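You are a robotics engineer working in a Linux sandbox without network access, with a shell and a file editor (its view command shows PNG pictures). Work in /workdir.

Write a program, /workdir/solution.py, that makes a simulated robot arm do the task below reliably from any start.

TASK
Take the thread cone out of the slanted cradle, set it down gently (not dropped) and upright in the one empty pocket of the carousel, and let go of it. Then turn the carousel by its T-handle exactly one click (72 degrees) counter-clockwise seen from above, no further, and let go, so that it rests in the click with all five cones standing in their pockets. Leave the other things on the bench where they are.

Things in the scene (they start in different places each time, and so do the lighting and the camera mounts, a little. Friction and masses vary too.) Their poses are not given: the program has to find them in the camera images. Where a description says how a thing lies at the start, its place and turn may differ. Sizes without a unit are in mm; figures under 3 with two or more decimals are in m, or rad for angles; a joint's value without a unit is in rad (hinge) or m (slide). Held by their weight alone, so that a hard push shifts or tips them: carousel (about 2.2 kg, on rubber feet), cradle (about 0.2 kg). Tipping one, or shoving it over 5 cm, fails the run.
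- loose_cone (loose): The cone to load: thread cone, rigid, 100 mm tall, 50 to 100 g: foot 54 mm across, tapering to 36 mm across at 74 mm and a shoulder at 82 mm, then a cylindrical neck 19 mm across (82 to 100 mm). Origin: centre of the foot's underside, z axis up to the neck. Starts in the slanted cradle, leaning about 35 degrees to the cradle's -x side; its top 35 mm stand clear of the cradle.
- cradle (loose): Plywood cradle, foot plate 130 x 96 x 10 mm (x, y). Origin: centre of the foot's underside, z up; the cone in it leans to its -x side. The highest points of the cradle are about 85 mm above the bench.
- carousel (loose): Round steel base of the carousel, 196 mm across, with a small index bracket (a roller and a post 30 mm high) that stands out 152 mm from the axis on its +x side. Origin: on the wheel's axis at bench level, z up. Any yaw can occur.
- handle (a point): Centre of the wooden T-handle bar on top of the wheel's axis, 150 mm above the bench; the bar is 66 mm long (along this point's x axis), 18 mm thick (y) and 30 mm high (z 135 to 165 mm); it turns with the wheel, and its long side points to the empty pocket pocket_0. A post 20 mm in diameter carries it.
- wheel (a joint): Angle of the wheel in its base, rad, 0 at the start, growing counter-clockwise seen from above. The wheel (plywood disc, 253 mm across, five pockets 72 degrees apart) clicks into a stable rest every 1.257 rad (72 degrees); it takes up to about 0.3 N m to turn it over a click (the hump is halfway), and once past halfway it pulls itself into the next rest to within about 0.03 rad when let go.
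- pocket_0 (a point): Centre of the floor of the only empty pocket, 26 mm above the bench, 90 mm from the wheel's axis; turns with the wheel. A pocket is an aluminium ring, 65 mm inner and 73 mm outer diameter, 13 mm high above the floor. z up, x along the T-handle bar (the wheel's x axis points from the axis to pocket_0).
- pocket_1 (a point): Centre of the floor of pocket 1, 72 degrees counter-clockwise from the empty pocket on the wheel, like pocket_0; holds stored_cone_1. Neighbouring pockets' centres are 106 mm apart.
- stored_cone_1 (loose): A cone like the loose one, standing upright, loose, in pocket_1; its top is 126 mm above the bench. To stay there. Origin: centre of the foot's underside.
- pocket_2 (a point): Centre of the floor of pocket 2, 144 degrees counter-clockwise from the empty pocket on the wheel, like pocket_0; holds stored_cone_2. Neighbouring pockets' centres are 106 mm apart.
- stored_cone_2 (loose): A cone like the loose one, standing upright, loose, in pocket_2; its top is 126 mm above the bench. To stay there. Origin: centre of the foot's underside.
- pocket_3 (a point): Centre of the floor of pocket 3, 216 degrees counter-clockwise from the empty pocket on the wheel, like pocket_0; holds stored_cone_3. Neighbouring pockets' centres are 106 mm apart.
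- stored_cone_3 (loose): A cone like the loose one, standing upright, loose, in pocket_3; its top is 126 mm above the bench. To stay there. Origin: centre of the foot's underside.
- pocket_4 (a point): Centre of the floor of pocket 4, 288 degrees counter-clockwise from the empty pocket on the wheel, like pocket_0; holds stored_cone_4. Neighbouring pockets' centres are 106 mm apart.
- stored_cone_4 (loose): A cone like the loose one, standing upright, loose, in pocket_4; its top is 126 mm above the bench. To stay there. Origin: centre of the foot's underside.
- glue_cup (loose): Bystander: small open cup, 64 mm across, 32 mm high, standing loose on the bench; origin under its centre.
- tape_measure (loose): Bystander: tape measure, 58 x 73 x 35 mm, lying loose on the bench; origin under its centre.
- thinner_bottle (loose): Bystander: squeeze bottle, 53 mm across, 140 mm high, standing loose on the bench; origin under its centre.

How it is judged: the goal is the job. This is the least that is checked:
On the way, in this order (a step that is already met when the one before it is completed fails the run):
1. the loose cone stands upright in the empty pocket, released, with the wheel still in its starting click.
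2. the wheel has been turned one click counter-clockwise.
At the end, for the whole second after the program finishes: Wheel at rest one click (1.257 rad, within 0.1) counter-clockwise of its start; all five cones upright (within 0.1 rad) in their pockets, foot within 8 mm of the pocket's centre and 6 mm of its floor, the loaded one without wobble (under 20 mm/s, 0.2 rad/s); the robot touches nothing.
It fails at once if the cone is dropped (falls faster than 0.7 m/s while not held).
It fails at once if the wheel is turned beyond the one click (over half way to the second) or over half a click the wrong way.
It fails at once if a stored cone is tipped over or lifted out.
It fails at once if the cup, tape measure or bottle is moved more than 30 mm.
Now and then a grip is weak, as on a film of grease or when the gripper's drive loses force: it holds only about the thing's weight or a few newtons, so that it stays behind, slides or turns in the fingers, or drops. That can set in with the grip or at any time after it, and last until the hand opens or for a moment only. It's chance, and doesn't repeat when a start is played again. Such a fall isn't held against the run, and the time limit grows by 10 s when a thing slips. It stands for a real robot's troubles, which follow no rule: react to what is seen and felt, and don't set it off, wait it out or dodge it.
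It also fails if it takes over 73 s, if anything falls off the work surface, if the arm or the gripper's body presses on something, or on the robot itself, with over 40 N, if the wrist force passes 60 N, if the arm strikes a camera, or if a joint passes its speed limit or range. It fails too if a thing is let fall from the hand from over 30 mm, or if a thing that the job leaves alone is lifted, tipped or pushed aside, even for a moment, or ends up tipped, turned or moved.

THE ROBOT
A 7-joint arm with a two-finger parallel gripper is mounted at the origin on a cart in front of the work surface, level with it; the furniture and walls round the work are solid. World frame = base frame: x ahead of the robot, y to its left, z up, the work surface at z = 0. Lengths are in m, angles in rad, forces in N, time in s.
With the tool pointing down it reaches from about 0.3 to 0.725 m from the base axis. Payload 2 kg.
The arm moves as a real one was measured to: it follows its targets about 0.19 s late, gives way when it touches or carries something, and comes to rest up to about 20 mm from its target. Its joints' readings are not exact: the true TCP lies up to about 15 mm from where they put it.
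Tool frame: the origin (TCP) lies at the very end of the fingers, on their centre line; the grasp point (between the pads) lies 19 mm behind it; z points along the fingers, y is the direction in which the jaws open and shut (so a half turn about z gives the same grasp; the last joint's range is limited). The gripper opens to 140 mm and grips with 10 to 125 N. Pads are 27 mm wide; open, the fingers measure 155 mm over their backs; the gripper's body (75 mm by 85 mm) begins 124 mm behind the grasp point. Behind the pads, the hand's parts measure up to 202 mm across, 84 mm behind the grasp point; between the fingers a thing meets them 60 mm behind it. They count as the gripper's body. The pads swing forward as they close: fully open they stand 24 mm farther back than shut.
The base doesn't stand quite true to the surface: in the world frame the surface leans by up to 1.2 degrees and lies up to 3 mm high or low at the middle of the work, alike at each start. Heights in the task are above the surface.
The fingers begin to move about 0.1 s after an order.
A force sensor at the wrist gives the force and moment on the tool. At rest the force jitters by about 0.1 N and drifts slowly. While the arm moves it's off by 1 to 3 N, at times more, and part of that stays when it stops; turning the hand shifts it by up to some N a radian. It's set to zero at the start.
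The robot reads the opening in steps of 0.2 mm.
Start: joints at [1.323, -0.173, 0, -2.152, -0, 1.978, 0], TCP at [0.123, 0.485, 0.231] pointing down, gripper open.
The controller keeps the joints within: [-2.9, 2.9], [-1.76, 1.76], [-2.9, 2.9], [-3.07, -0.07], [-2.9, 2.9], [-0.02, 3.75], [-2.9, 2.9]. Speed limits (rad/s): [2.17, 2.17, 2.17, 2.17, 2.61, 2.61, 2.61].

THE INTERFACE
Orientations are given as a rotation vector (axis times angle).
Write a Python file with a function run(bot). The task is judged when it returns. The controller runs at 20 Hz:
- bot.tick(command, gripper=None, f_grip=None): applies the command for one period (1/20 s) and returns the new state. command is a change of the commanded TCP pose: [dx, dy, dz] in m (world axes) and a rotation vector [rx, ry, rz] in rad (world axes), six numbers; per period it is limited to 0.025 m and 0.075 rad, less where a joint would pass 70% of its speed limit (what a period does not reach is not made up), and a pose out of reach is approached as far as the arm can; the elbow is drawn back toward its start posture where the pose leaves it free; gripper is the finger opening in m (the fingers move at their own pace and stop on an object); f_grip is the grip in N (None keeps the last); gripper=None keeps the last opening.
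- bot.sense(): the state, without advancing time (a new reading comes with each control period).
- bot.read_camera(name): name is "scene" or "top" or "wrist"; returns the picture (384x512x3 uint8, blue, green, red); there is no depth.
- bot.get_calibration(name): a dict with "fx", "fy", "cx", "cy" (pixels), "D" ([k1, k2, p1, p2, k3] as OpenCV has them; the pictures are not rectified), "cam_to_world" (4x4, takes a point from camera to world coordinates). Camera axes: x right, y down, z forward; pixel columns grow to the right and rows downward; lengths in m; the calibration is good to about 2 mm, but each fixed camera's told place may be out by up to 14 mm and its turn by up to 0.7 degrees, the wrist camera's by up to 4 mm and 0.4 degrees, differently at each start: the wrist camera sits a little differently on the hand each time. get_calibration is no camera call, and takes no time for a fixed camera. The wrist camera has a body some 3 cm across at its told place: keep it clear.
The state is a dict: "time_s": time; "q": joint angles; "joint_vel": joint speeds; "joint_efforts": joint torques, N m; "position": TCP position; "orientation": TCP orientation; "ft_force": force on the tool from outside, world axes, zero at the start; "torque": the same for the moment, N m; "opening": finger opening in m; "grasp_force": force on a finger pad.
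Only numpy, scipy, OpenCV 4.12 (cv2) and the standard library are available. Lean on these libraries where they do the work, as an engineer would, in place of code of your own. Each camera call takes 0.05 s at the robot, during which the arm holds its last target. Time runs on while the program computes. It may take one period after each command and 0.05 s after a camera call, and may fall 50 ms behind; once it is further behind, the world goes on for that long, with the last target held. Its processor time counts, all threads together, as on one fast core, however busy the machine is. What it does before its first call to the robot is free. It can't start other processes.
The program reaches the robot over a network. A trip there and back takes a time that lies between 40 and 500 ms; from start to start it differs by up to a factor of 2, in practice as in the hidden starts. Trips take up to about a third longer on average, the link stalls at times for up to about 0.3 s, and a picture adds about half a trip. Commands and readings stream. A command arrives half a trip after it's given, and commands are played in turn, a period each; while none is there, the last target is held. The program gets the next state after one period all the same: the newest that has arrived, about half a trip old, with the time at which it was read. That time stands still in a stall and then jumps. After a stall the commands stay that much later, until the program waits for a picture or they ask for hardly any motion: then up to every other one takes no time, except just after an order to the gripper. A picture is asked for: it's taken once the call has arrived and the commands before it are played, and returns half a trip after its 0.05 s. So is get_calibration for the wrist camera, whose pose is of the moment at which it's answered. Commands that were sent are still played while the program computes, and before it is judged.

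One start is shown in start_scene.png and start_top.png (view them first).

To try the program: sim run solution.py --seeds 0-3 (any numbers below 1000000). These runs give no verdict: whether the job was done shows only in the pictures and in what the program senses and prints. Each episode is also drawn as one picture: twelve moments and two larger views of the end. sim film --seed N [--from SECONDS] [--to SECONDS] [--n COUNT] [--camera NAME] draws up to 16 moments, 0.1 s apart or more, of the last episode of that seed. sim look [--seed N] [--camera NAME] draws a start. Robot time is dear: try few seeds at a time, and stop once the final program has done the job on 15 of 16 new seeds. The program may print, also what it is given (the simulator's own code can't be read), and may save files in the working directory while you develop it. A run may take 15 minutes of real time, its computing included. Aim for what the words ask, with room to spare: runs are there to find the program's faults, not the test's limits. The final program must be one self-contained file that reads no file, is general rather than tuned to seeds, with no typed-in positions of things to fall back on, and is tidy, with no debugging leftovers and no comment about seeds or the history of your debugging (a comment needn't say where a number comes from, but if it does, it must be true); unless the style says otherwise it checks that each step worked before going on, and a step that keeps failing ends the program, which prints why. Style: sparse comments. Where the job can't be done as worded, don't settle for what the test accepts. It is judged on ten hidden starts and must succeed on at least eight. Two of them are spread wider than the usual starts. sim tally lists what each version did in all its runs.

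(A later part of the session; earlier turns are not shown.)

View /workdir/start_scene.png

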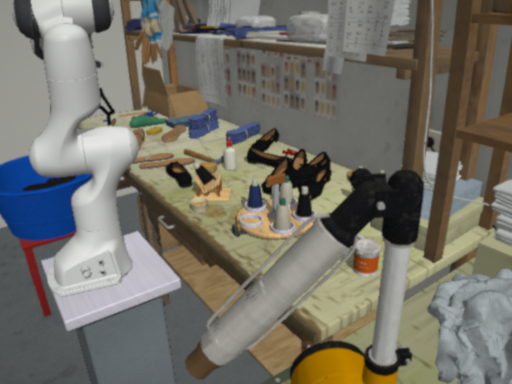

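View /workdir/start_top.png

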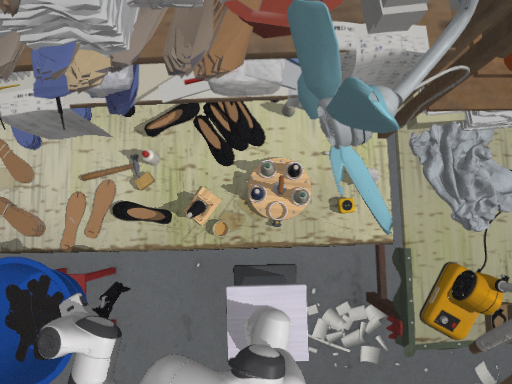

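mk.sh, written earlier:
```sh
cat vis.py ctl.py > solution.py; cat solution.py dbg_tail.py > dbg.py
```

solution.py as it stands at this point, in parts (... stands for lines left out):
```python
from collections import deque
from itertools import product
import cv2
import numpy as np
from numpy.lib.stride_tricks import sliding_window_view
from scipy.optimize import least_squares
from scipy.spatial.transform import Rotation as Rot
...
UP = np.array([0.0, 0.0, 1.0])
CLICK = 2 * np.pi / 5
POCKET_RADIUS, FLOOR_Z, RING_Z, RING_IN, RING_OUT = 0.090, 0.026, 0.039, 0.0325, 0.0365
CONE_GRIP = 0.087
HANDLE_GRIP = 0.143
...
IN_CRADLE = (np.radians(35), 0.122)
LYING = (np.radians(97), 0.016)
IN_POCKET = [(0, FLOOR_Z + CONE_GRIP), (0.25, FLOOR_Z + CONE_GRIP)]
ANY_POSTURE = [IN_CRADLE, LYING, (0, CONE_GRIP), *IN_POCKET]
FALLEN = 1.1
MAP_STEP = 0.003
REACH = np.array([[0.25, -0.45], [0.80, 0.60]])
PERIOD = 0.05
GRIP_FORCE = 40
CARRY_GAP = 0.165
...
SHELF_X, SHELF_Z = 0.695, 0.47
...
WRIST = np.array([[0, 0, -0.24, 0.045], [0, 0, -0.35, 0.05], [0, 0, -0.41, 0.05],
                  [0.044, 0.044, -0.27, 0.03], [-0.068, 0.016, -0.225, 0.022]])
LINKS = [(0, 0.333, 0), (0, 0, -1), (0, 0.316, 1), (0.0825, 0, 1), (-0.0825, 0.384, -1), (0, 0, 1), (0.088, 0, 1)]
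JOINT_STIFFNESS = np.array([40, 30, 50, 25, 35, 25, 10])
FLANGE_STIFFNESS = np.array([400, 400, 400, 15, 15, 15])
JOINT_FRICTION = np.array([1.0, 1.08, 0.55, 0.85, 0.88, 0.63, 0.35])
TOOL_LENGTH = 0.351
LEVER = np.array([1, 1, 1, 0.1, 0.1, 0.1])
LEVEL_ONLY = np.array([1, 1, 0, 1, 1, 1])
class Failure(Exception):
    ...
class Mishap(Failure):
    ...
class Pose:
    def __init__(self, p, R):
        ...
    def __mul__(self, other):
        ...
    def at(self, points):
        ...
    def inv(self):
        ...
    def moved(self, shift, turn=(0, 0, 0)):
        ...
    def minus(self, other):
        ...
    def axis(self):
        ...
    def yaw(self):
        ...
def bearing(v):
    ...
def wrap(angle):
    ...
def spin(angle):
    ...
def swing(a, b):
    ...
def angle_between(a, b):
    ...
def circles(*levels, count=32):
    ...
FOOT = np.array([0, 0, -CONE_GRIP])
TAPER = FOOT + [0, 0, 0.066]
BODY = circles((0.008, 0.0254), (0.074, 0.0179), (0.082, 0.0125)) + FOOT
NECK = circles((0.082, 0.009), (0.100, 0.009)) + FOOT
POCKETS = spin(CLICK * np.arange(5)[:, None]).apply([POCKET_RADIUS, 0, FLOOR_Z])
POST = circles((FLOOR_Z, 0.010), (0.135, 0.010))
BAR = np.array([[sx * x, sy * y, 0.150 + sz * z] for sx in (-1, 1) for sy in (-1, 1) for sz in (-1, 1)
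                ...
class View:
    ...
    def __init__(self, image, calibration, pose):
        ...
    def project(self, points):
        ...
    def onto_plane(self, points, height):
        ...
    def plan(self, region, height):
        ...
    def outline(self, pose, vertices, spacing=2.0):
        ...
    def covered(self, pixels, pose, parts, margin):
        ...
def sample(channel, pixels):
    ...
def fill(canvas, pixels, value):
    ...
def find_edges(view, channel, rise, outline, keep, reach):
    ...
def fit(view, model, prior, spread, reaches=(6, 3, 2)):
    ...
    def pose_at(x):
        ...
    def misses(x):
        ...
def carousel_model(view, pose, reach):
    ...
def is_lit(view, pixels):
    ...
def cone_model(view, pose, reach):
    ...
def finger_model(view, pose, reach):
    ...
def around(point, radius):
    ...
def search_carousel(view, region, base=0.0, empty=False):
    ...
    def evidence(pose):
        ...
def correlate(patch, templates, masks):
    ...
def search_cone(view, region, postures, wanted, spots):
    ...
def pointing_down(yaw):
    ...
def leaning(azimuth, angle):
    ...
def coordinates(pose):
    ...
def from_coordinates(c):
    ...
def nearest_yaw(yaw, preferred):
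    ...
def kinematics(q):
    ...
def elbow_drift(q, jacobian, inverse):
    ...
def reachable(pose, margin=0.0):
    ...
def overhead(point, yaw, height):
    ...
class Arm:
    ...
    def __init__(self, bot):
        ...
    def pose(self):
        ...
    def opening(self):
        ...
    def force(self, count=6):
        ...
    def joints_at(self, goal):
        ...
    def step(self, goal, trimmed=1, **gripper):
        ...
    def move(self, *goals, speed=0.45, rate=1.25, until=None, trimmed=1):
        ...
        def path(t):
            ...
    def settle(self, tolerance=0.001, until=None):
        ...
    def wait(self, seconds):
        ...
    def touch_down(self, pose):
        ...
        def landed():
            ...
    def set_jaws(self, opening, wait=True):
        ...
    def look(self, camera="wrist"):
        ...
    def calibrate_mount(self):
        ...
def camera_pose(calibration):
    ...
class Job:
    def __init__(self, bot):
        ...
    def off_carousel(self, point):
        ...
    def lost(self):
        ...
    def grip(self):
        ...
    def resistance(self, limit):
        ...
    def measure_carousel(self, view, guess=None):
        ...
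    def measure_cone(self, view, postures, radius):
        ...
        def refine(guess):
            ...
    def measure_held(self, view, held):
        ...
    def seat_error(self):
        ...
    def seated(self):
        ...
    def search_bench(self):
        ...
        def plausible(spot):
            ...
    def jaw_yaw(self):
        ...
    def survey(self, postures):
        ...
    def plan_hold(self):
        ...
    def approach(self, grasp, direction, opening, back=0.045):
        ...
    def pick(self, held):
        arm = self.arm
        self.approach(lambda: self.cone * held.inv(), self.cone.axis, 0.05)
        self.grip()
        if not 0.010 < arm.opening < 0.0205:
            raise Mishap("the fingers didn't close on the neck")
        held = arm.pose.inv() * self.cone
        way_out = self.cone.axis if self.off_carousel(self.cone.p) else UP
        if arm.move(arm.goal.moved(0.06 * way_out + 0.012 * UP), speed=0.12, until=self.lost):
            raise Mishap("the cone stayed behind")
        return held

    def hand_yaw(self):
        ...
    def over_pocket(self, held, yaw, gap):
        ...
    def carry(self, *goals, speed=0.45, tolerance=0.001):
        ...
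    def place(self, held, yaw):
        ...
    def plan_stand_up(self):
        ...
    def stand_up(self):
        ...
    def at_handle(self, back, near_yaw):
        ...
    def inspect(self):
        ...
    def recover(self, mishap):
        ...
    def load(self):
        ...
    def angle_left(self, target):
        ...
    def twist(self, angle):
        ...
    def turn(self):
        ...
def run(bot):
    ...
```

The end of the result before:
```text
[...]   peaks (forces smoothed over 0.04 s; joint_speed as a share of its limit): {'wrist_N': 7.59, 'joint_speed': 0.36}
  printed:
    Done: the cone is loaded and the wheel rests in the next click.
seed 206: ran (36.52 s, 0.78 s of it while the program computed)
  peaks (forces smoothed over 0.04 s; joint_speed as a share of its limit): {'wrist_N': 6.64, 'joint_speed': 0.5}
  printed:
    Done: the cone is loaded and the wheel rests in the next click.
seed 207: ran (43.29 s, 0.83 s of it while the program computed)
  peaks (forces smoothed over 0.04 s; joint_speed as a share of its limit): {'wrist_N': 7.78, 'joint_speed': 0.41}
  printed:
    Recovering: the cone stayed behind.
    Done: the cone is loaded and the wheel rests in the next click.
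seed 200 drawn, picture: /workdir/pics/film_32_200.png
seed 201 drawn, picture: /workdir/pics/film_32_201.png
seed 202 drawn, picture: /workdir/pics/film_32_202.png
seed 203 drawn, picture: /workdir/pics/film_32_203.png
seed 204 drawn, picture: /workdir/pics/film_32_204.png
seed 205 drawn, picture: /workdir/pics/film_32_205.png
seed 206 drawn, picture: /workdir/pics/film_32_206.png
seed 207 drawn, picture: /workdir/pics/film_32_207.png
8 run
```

```bash
cd /workdir; sim run solution.py --seeds 208-215; cat > ends.py <<'E'
import cv2,numpy as np,glob,sys
ims=[]
for s in range(int(sys.argv[1]),int(sys.argv[2])+1):
    f=max(glob.glob(f'pics/film_*_{s}.png'),key=lambda f:int(f.split('_')[1]));im=cv2.imread(f)[675:]
    o=cv2.resize(im[60:330,170:440],(480,480),interpolation=cv2.INTER_CUBIC);cv2.putText(o,str(s),(5,25),0,.8,(0,0,255),2);ims.append(o)
cv2.imwrite('m.png',np.vstack([np.hstack(ims[k:k+4]) for k in range(0,len(ims),4)]))
E
python3 ends.py 200 215
```

View /workdir/m.png

```text
seed 208: ran (37.3 s, 0.77 s of it while the program computed)
  peaks (forces smoothed over 0.04 s; joint_speed as a share of its limit): {'wrist_N': 6.62, 'joint_speed': 0.57}
  printed:
    Done: the cone is loaded and the wheel rests in the next click.
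seed 209: ran (34.23 s, 0.7 s of it while the program computed)
  peaks (forces smoothed over 0.04 s; joint_speed as a share of its limit): {'wrist_N': 5.92, 'joint_speed': 0.41}
  printed:
    Done: the cone is loaded and the wheel rests in the next click.
seed 210: ran (41.28 s, 0.73 s of it while the program computed)
  peaks (forces smoothed over 0.04 s; joint_speed as a share of its limit): {'wrist_N': 8.49, 'joint_speed': 0.45}
  printed:
    Done: the cone is loaded and the wheel rests in the next click.
seed 211: ran (34.55 s, 0.56 s of it while the program computed)
  peaks (forces smoothed over 0.04 s; joint_speed as a share of its limit): {'wrist_N': 7.73, 'joint_speed': 0.37}
  printed:
    Done: the cone is loaded and the wheel rests in the next click.
seed 212: ran (32.79 s, 0.5 s of it while the program computed)
  peaks (forces smoothed over 0.04 s; joint_speed as a share of its limit): {'wrist_N': 5.01, 'joint_speed': 0.43}
  printed:
    Done: the cone is loaded and the wheel rests in the next click.
seed 213: ran (40.59 s, 0.71 s of it while the program computed)
  peaks (forces smoothed over 0.04 s; joint_speed as a share of its limit): {'wrist_N': 5.3, 'joint_speed': 0.35}
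  printed:
    Recovering: the cone stayed behind.
    Done: the cone is loaded and the wheel rests in the next click.
seed 214: ran (33.82 s, 0.45 s of it while the program computed)
  peaks (forces smoothed over 0.04 s; joint_speed as a share of its limit): {'wrist_N': 4.23, 'joint_speed': 0.42}
  printed:
    Done: the cone is loaded and the wheel rests in the next click.
seed 215: ran (32.36 s, 0.53 s of it while the program computed)
  peaks (forces smoothed over 0.04 s; joint_speed as a share of its limit): {'wrist_N': 4.71, 'joint_speed': 0.47}
  printed:
    Done: the cone is loaded and the wheel rests in the next click.
seed 208 drawn, picture: /workdir/pics/film_40_208.png
seed 209 drawn, picture: /workdir/pics/film_40_209.png
seed 210 drawn, picture: /workdir/pics/film_40_210.png
seed 211 drawn, picture: /workdir/pics/film_40_211.png
seed 212 drawn, picture: /workdir/pics/film_40_212.png
seed 213 drawn, picture: /workdir/pics/film_40_213.png
seed 214 drawn, picture: /workdir/pics/film_40_214.png
seed 215 drawn, picture: /workdir/pics/film_40_215.png
8 run
```

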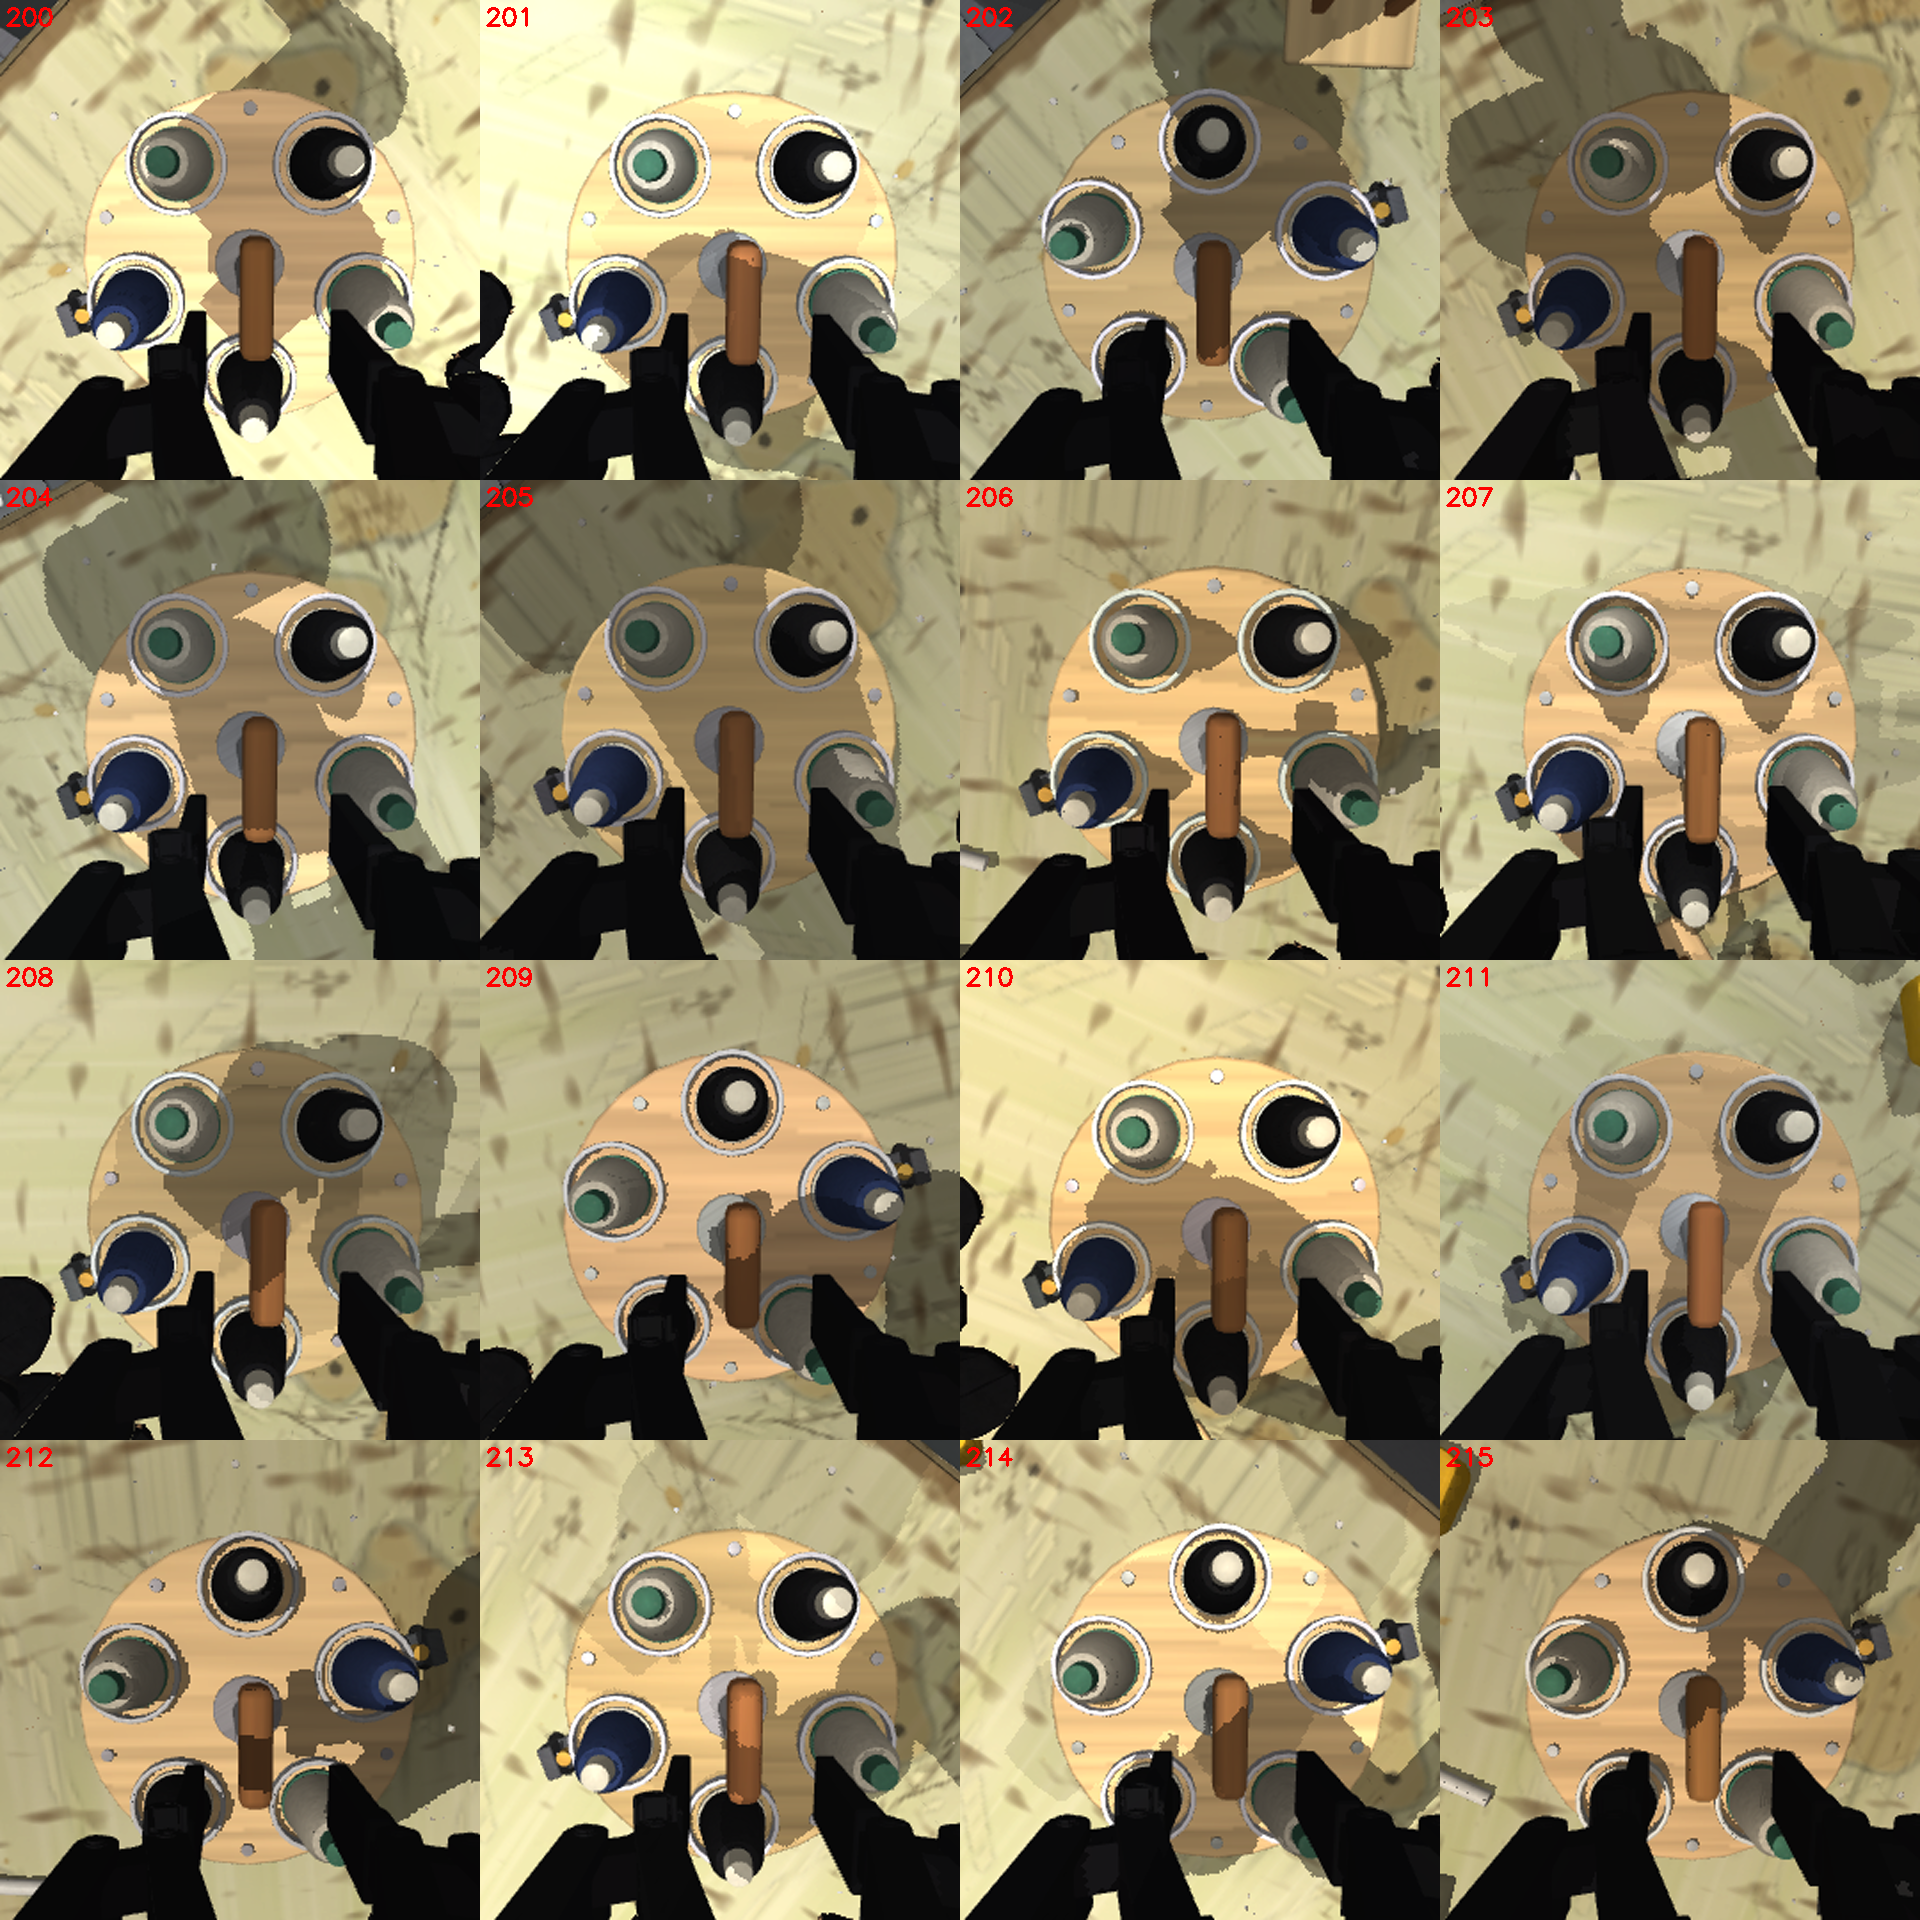

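```bash
cd /workdir; a=$(sim film --seed 207 --from 8 --to 12.5 --n 8 --camera wrist | cut -d' ' -f2); b=$(sim film --seed 213 --from 8 --to 12.5 --n 8 --camera wrist| cut -d' ' -f2); python3 -c "
import cv2,numpy as np;cv2.imwrite('m2.png',np.vstack([cv2.imread('$a'),cv2.imread('$b')]))"
for s in $(seq 200 215); do sim film --seed $s --from 0 --to 73 --n 2 --camera top | cut -d' ' -f2; done > l.txt; python3 -c "
import cv2,numpy as np
o=[]
for f in open('l.txt').read().split():
    im=cv2.imread(f);w=300 if im.shape[0]==225 else int(im.shape[0]*4/3);a,b=im[:,:w],im[:,w:2*w];k=w/512
    d=cv2.absdiff(a,b)*1.5+a*.25;o.append(cv2.resize(d.clip(0,255).astype(np.uint8)[int(110*k):int(270*k),int(110*k):int(390*k)],(480,274)))
print(im.shape);cv2.imwrite('m.png',np.vstack([np.hstack(o[k:k+4]) for k in range(0,16,4)]))"; sim tally | tail -30; md5sum solution.py
```

View /workdir/m2.png

View /workdir/m.png

```text
(450, 1200, 3)
versions 1-3: 5 runs
version 4, probe.py: 1 runs, on seeds 0; peak wrist force 1 N, highest fall 0 mm, largest shift of a thing to be left alone 0 mm
version 5, probe.py: 1 runs, on seeds 1; peak wrist force 24 N, highest fall 1 mm, largest shift of a thing to be left alone 42 mm
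version 6, dbg.py: 4 runs, on seeds 0-3; peak wrist force 10 N, highest fall 0 mm, largest shift of a thing to be left alone 2 mm
version 7, probe.py: 1 runs, on seeds 0; peak wrist force 8 N, highest fall 15 mm, largest shift of a thing to be left alone 16 mm
version 8, probe.py: 1 runs, on seeds 0; peak wrist force 12 N, highest fall 0 mm, largest shift of a thing to be left alone 26 mm
version 9, probe.py: 1 runs, on seeds 4; peak wrist force 8 N, highest fall 0 mm, largest shift of a thing to be left alone 1 mm
version 10, dbg.py: 5 runs, on seeds 20,22-23,26,29; peak wrist force 9 N, highest fall 0 mm, largest shift of a thing to be left alone 4 mm
version 11, dbg.py: 1 runs, on seeds 20; peak wrist force 2 N, highest fall 0 mm, largest shift of a thing to be left alone 0 mm
version 12, dbg.py: 1 runs, on seeds 20; peak wrist force 6 N, highest fall 0 mm, largest shift of a thing to be left alone 1 mm
version 13, dbg.py: 2 runs, on seeds 100-101; peak wrist force 41 N, highest fall 0 mm, largest shift of a thing to be left alone 2 mm
version 14, dbg.py: 1 runs, on seeds 101; peak wrist force 7 N, highest fall 0 mm, largest shift of a thing to be left alone 0 mm
version 15, solution.py as it stands: 16 runs, on seeds 200-215; peak wrist force 8 N, highest fall 0 mm, largest shift of a thing to be left alone 6 mm
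9994a9b68d82a05f885d123f3d06f68f  solution.py
```

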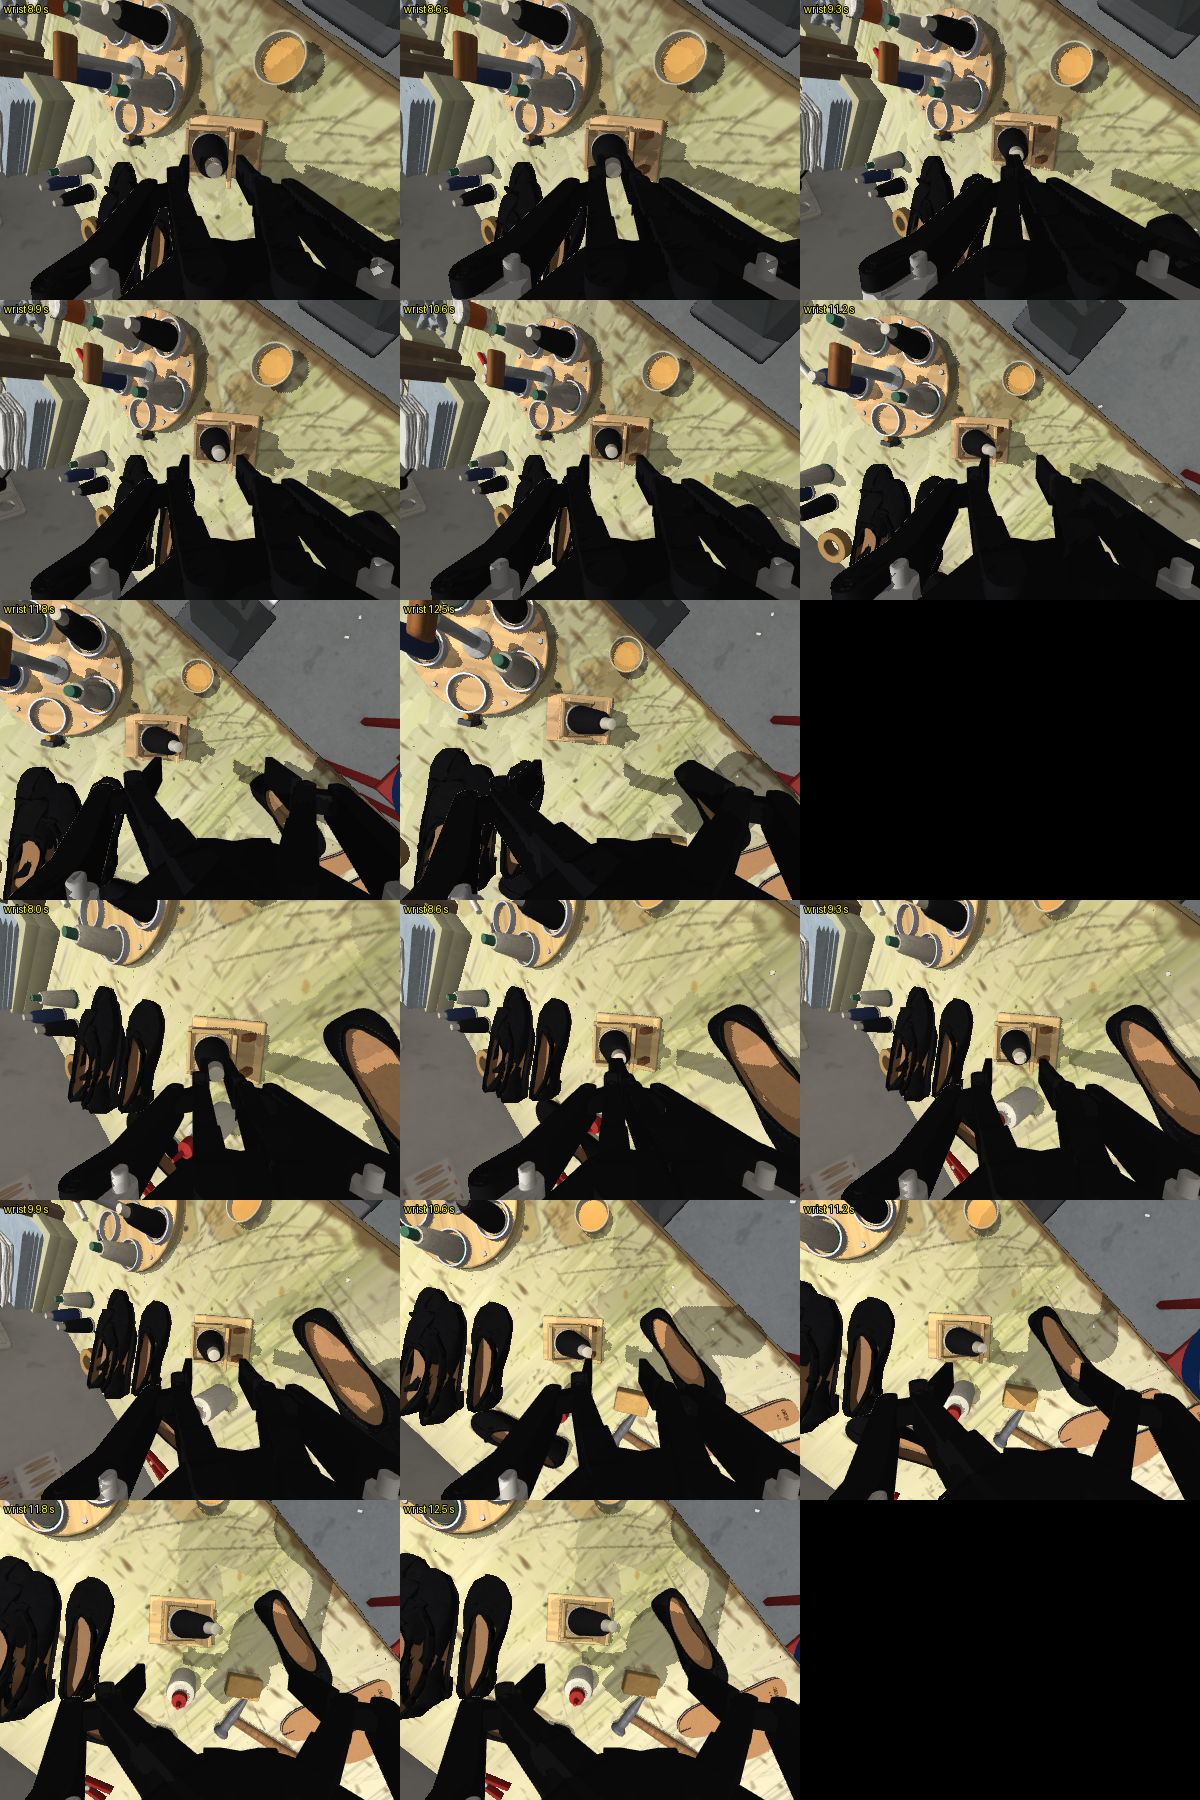

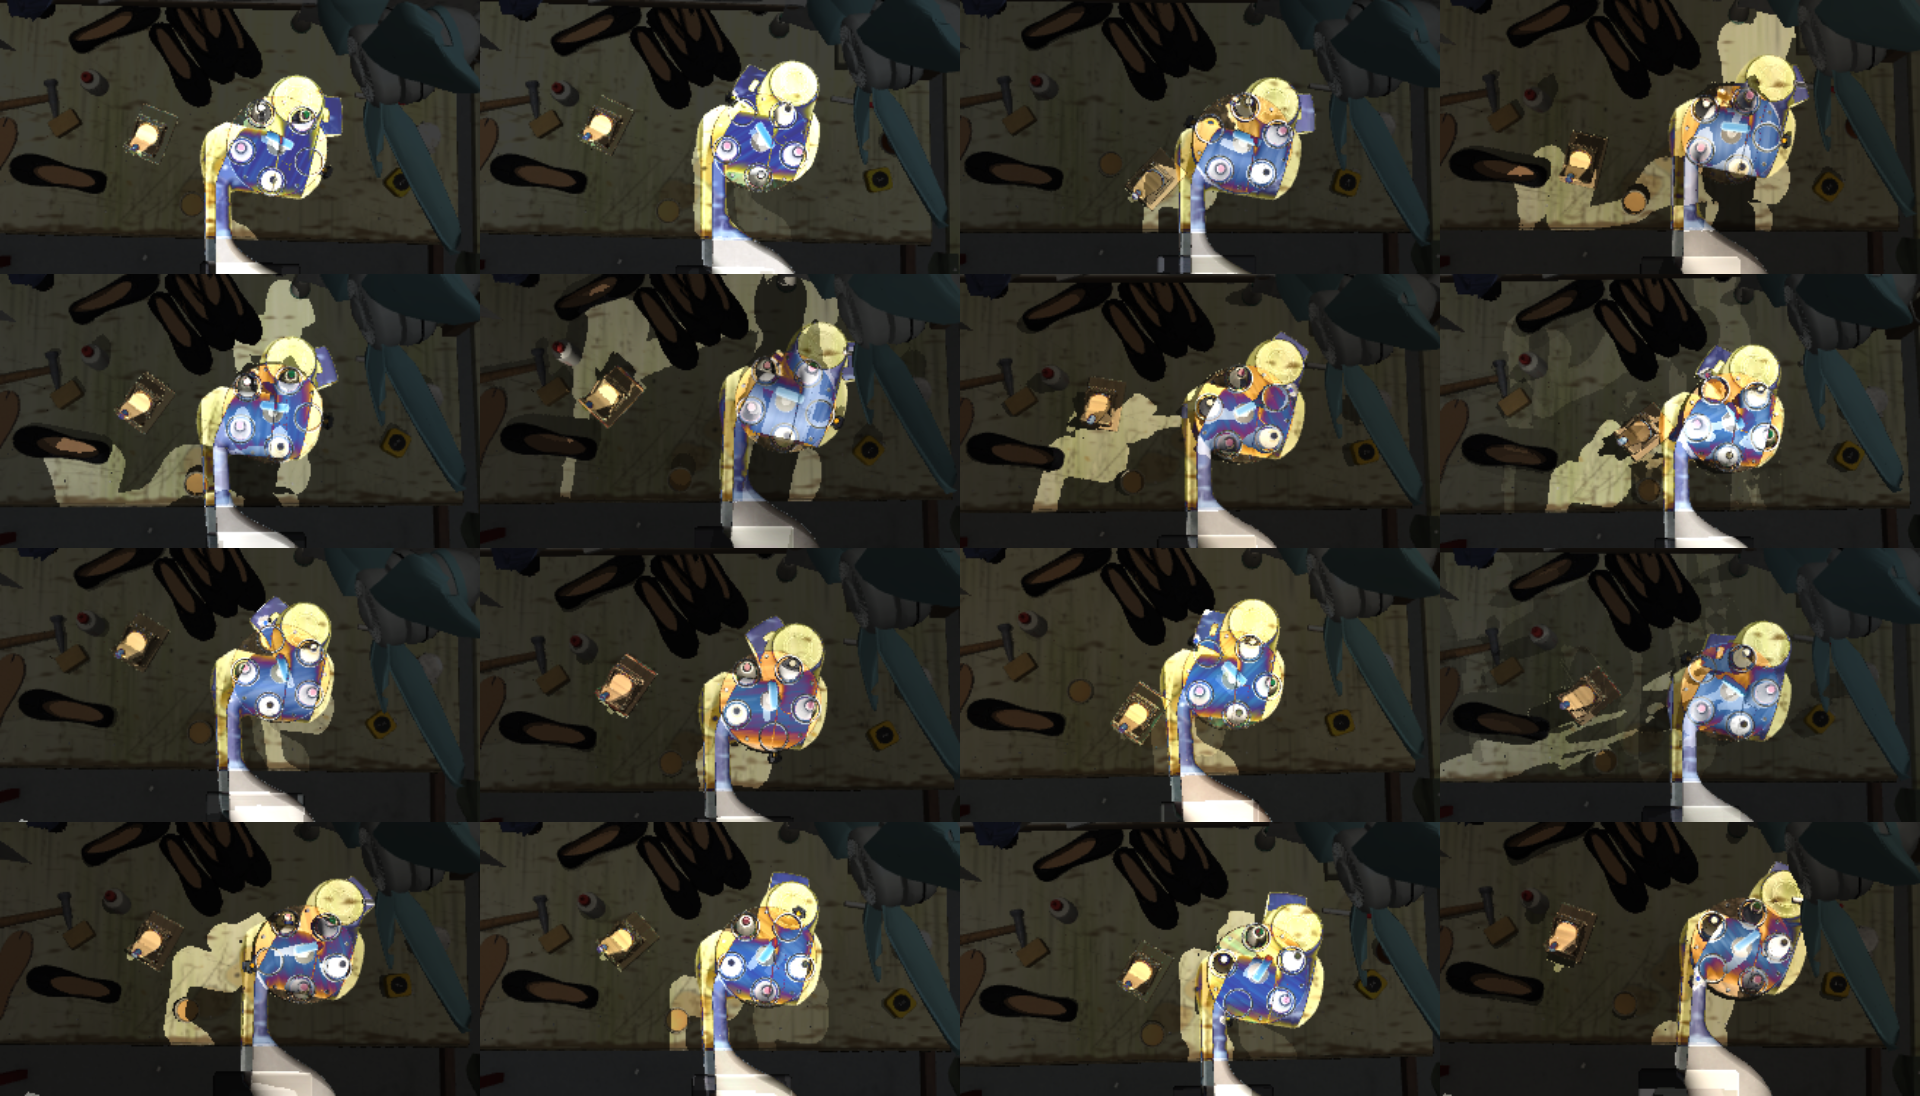

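```bash
cd /workdir; cat > t10.py <<'E'
from solution import *
import pickle,sys
np.set_printoptions(precision=1,suppress=True,linewidth=250)
P=lambda a:Pose(a[0],Rot.from_rotvec(a[1]))
for k in sys.argv[1:]:
    D=pickle.load(open(f'data/r_{k}.pkl','rb'));c=[P(po) for i,n,pr,po,q in D['fits'] if i==3][0];print(k)
    T=lambda s:Pose(s['position'],Rot.from_rotvec(s['orientation']))
    i=next(i for i,t in enumerate(D['ticks']) if t[2]['opening']<.03)-2;s0=D['ticks'][i][2];held=T(s0).inv()*c
    fr=Pose(c.at(FOOT),leaning(bearing(c.axis),angle_between(c.axis,UP))).inv()
    print(' '.join(f"{fr.at((T(s)*held).at(FOOT))*1000}F{fr.R.apply(s['ft_force']-s0['ft_force'])}" +('\n' if n%4==3 else '') for n,(g,tr,s,nm) in enumerate(D['ticks'][i:i+40:2])))
E
python3 t10.py 376198 361465 351083 382916 348693; sim film --seed 209 --from 7.5 --to 12 --n 12 --camera wrist
```

```text
376198
[ 0. -0.  0.]F[0. 0. 0.] [-0.  -0.1  0.1]F[-1.  -0.6  1. ] [-0.1 -0.2  0.1]F[-0.1 -0.1 -0.3] [-0.1 -0.2  0.1]F[-0.4 -0.  -0.1]
 [-0.1 -0.2  0.1]F[-0.3  0.  -0.1] [-0.1 -0.2  0.1]F[-0.2 -0.1 -0.1] [-0.1 -0.2  0.1]F[-0.3  0.  -0.1] [-0.2 -0.3  0.1]F[-0.2  0.1 -1. ]
 [ 0.1 -0.6  0.9]F[-0.9 -0.  -1.2] [ 0.8 -1.5  3.5]F[-0.3  0.  -1.7] [ 2.8 -1.9 11.8]F[-0.2 -0.5 -1.2] [ 4.8 -0.8 21.3]F[-0.5  0.1 -0.6]
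 [ 6.9  1.1 33.7]F[-1.2 -1.2 -1.7] [ 8.4  2.9 46.4]F[-0.6 -0.6 -1.6] [ 9.1  4.  57.7]F[-0.3  0.2 -0.2] [ 9.2  4.  65.8]F[ 0.  -0.2 -0.3]
 [ 9.2  2.6 70. ]F[-1.  -0.5  0.1] [ 7.3  0.6 71.4]F[-1.  -0.6 -0.5] [ 5.1 -1.7 73.3]F[-1.3 -0.3 -0.7] [ 4.6 -2.9 77.3]F[-0.1 -0.1 -1.1]

361465
[-0. -0. -0.]F[0. 0. 0.] [-0.1 -0.  -0.1]F[ 0.2 -0.   0.2] [-0.2  0.  -0.2]F[-0.3  0.4  0.7] [-0.2  0.  -0.2]F[-0.2  0.2  0.6]
 [-0.2  0.  -0.2]F[-0.2  0.2  0.7] [-0.2  0.  -0.2]F[-0.3  0.2  0.9] [-0.1  0.  -0.1]F[-0.4  0.2  0.1] [-0.1  0.7  0.6]F[-0.3  0.1 -1. ]
 [0.7 1.  4.2]F[ 0.2 -0.5 -1.8] [ 1.9  1.  12.5]F[-0.3 -0.4 -1.1] [ 2.9  1.6 24.7]F[ 0.1 -0.6 -1. ] [ 3.8  1.9 37.1]F[ 0.1 -0.1 -0.9]
 [ 4.9  1.7 50. ]F[ 0.9 -0.5 -0.6] [ 5.7  1.1 59.8]F[-0.  -0.3 -0.3] [ 5.9  1.2 67.3]F[-0.6  1.1  0.6] [ 5.7  1.6 69.8]F[ 0.2  0.2 -0.4]
 [ 2.2  2.7 71.1]F[-1.2  1.3 -0.9] [-1.   3.3 73.2]F[-1.3  1.3 -1. ] [-2.   3.3 77.3]F[-1.6  1.8 -1.2] [-0.3  3.8 85.2]F[-0.5  0.5 -1.1]

351083
[0. 0. 0.]F[0. 0. 0.] [ 0. -0. -0.]F[ 0.1 -0.1 -0.2] [ 0. -0. -0.]F[-0.3  0.3  0.5] [ 0. -0. -0.]F[-0.1  0.3  0.6]
 [ 0. -0. -0.]F[-0.2  0.3  0.5] [ 0. -0. -0.]F[0.1 0.1 0.4] [ 0. -0. -0.]F[0.1 0.1 0.4] [0.3 0.1 0.2]F[-0.3  0.2 -1.1]
 [1.8 1.1 1.6]F[-0.  -0.2 -1.6] [4.3 2.7 6.3]F[-0.  -0.7 -2.1] [ 6.1  2.3 15.8]F[-0.5 -0.6 -1. ] [ 8.1  2.1 25.9]F[-0.3  0.7 -0.8]
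 [11.1  1.9 41.5]F[-0.7  0.5 -0.6] [12.6  1.  53. ]F[ 0.   0.3 -0.2] [13.1  0.5 60.4]F[-0.4 -0.2  0.7] [11.2  1.2 64.5]F[ 0.1  1.1 -0.2]
 [ 4.3  4.1 65.5]F[-0.7  1.  -1.1] [-1.1  6.2 67.6]F[-1.1  1.6 -1. ] [-3.9  6.  72.1]F[-1.2  0.8 -1.5] [-4.8  3.9 79.5]F[-2.1  1.1 -1.2]

382916
[ 0. -0. -0.]F[0. 0. 0.] [ 0.3 -0.3 -0.2]F[-0.1  0.2  0.1] [ 0.3 -0.3 -0.3]F[-0.3  0.6  0.2] [ 0.3 -0.3 -0.3]F[-0.4  0.5  0.5]
 [ 0.3 -0.3 -0.3]F[-0.4  0.5  0.7] [ 0.4 -0.4 -0.4]F[-0.5  0.5  0.4] [ 0.5 -0.5 -0.4]F[-0.4  0.6 -0.3] [ 0.3 -0.2  0.7]F[-0.   0.1 -1.8]
 [ 0.4 -0.8  3.7]F[ 0.2  0.2 -1.7] [ 1.2 -1.1 11.4]F[-0.5  1.  -1.9] [ 2.7 -0.9 21.8]F[ 0.3  0.3 -2. ] [ 4.8 -0.8 34.9]F[ 0.9 -0.2 -0.6]
 [ 6.3 -0.8 43.9]F[ 0.3 -0.2 -0.8] [ 6.3 -0.8 43.9]F[ 0.3 -0.2 -0.8] [ 8.3 -0.8 64.1]F[-0.8  0.6 -0.1] [ 8.5 -0.8 67.4]F[-0.3  0.6 -0.3]
 [ 9.  -0.9 68.3]F[-0.   0.8 -0.7] [ 7.2 -1.2 68.3]F[-1.1  0.7 -1. ] [ 4.4 -1.4 69.4]F[-1.4  0.9 -1.1] [ 2.7 -2.2 73.2]F[-0.5  1.2 -1.9]

348693
[ 0.  0. -0.]F[0. 0. 0.] [ 0. -0. -0.]F[-0.1  0.1  0.1] [ 0.1 -0.  -0. ]F[-0.1  0.2  0.9] [ 0.1 -0.  -0. ]F[-0.2  0.4  0.9]
 [ 0.1 -0.  -0. ]F[-0.1  0.3  0.8] [ 0.1 -0.  -0. ]F[-0.3  0.3  0.6] [ 0.1 -0.  -0. ]F[-0.2  0.3  0.7] [0.1 0.1 0.4]F[-0.4  0.4 -1.2]
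 [ 0.3 -0.2  2.1]F[-0.3  0.4 -1.3] [ 0.9 -0.7  7.7]F[-0.1 -0.3 -1.2] [ 2.4 -1.1 19.4]F[-0.2 -0.8 -1.4] [ 3.7 -1.4 30.2]F[-0.   0.3 -0.6]
 [ 5.3 -1.8 45.9]F[ 0.3 -0.1 -0.4] [ 6.4 -2.  57.4]F[-0.8 -0.5 -0. ] [ 7.1 -2.  64.6]F[-0.8  0.9  0.5] [ 8.2 -2.7 68.2]F[-0.1  0.4 -0.1]
 [ 5.6 -2.5 69.6]F[-0.8  0.1 -0.4] [ 1. -1. 72.]F[-0.9  0.8 -0.4] [-1.2 -1.2 76.1]F[-1.6  1.6 -1. ] [-0.9 -3.1 82.6]F[-1.2  0.7  0.6]

picture: /workdir/pics/part_23_209.png
```

```bash
cd /workdir; cat > t11.py <<'E'
import subprocess,cv2,numpy as np
rows=[]
for s in (209,211,210,202,215):
    fs=[]
    for t in np.arange(7,13.1,.25)[:0]: pass
    f=subprocess.run(f'sim film --seed {s} --from 7 --to 14.5 --n 16 --camera scene',shell=True,capture_output=True,text=True).stdout.split()[-1];print(f,cv2.imread(f).shape)
    break
E
python3 - <<'E'
import subprocess,cv2,numpy as np
def film(s,a,b,n,c):
    return cv2.imread(subprocess.run(f'sim film --seed {s} --from {a} --to {b} --n {n} --camera {c}',shell=True,capture_output=True,text=True).stdout.split()[-1])
ims=[]
for t in (7,8.2,9.4,10.6):
    im=film(209,t,t+.9,4,'wrist');h,w=im.shape[0]//2,im.shape[1]//2
    for k in range(4):
        f=im[k//2*h:(k//2+1)*h,k%2*w:(k%2+1)*w];o=cv2.resize(f[int(.27*h):int(.65*h),int(.37*w):int(.69*w)],(450,400),interpolation=cv2.INTER_CUBIC);o[:16,:90]=f[:16,:90];ims.append(o)
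cv2.imwrite('m.png',np.vstack([np.hstack(ims[k:k+4]) for k in range(0,16,4)]))
E
```

View /workdir/m.png

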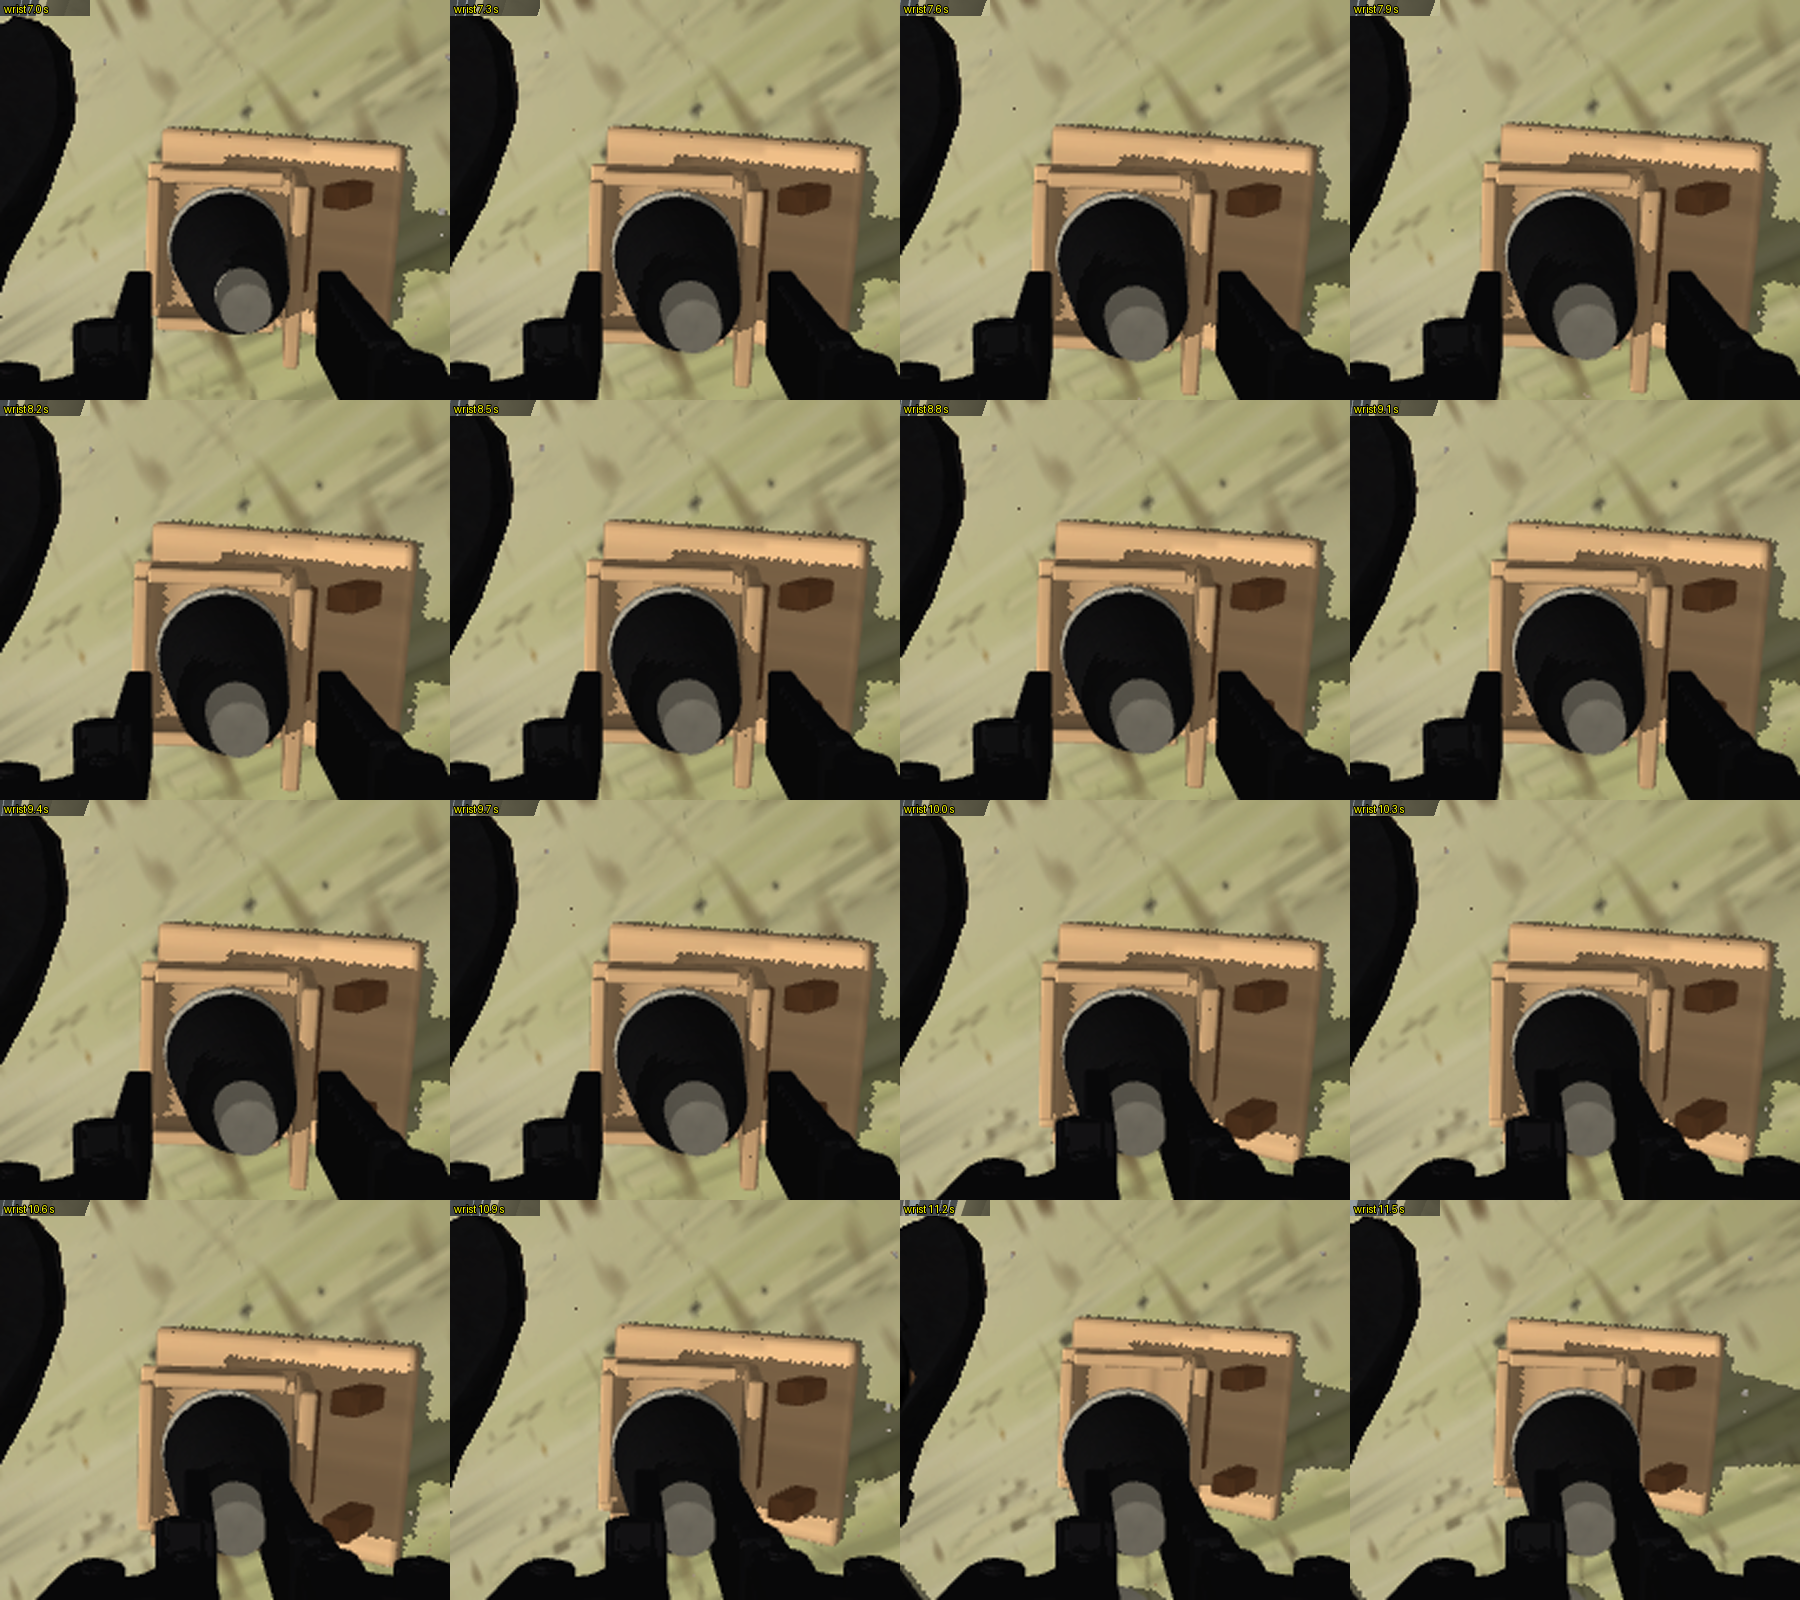

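```bash
cd /workdir; cp solution.py solution_v15.py; python3 - <<'E'
s=open('ctl.py').read()
a="        if arm.move(arm.goal.moved(0.06 * way_out + 0.012 * UP), speed=0.12, until=self.lost):"
assert a in s
s=s.replace(a,"        # Rising a little off the axis keeps the wide foot clear of the cradle's lower wall.\n        if arm.move(arm.goal.moved(0.055 * way_out + 0.025 * UP), speed=0.08, until=self.lost):")
open('ctl.py','w').write(s)
E
sh mk.sh; sim run solution.py --seeds 300-305 | grep -v drawn; sim tally | tail -1
```

```text
seed 300: ran (33.17 s, 0.5 s of it while the program computed)
  peaks (forces smoothed over 0.04 s; joint_speed as a share of its limit): {'wrist_N': 7.22, 'joint_speed': 0.36}
  printed:
    Done: the cone is loaded and the wheel rests in the next click.
seed 301: ran (32.02 s, 0.64 s of it while the program computed)
  peaks (forces smoothed over 0.04 s; joint_speed as a share of its limit): {'wrist_N': 5.54, 'joint_speed': 0.4}
  printed:
    Done: the cone is loaded and the wheel rests in the next click.
seed 302: ran (37.93 s, 0.9 s of it while the program computed)
  peaks (forces smoothed over 0.04 s; joint_speed as a share of its limit): {'wrist_N': 6.91, 'joint_speed': 0.45}
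  printed:
    Recovering: the cone doesn't stand upright in the pocket.
    Done: the cone is loaded and the wheel rests in the next click.
seed 303: ran (35.68 s, 0.44 s of it while the program computed)
  peaks (forces smoothed over 0.04 s; joint_speed as a share of its limit): {'wrist_N': 4.18, 'joint_speed': 0.45}
  printed:
    Done: the cone is loaded and the wheel rests in the next click.
seed 304: ran (35.79 s, 0.49 s of it while the program computed)
  peaks (forces smoothed over 0.04 s; joint_speed as a share of its limit): {'wrist_N': 6.76, 'joint_speed': 0.39}
  printed:
    Done: the cone is loaded and the wheel rests in the next click.
seed 305: ran (36.53 s, 0.44 s of it while the program computed)
  peaks (forces smoothed over 0.04 s; joint_speed as a share of its limit): {'wrist_N': 7.69, 'joint_speed': 0.38}
  printed:
    Done: the cone is loaded and the wheel rests in the next click.
6 run
version 16, solution.py as it stands: 6 runs, on seeds 300-305; peak wrist force 8 N, highest fall 0 mm, largest shift of a thing to be left alone 1 mm
```

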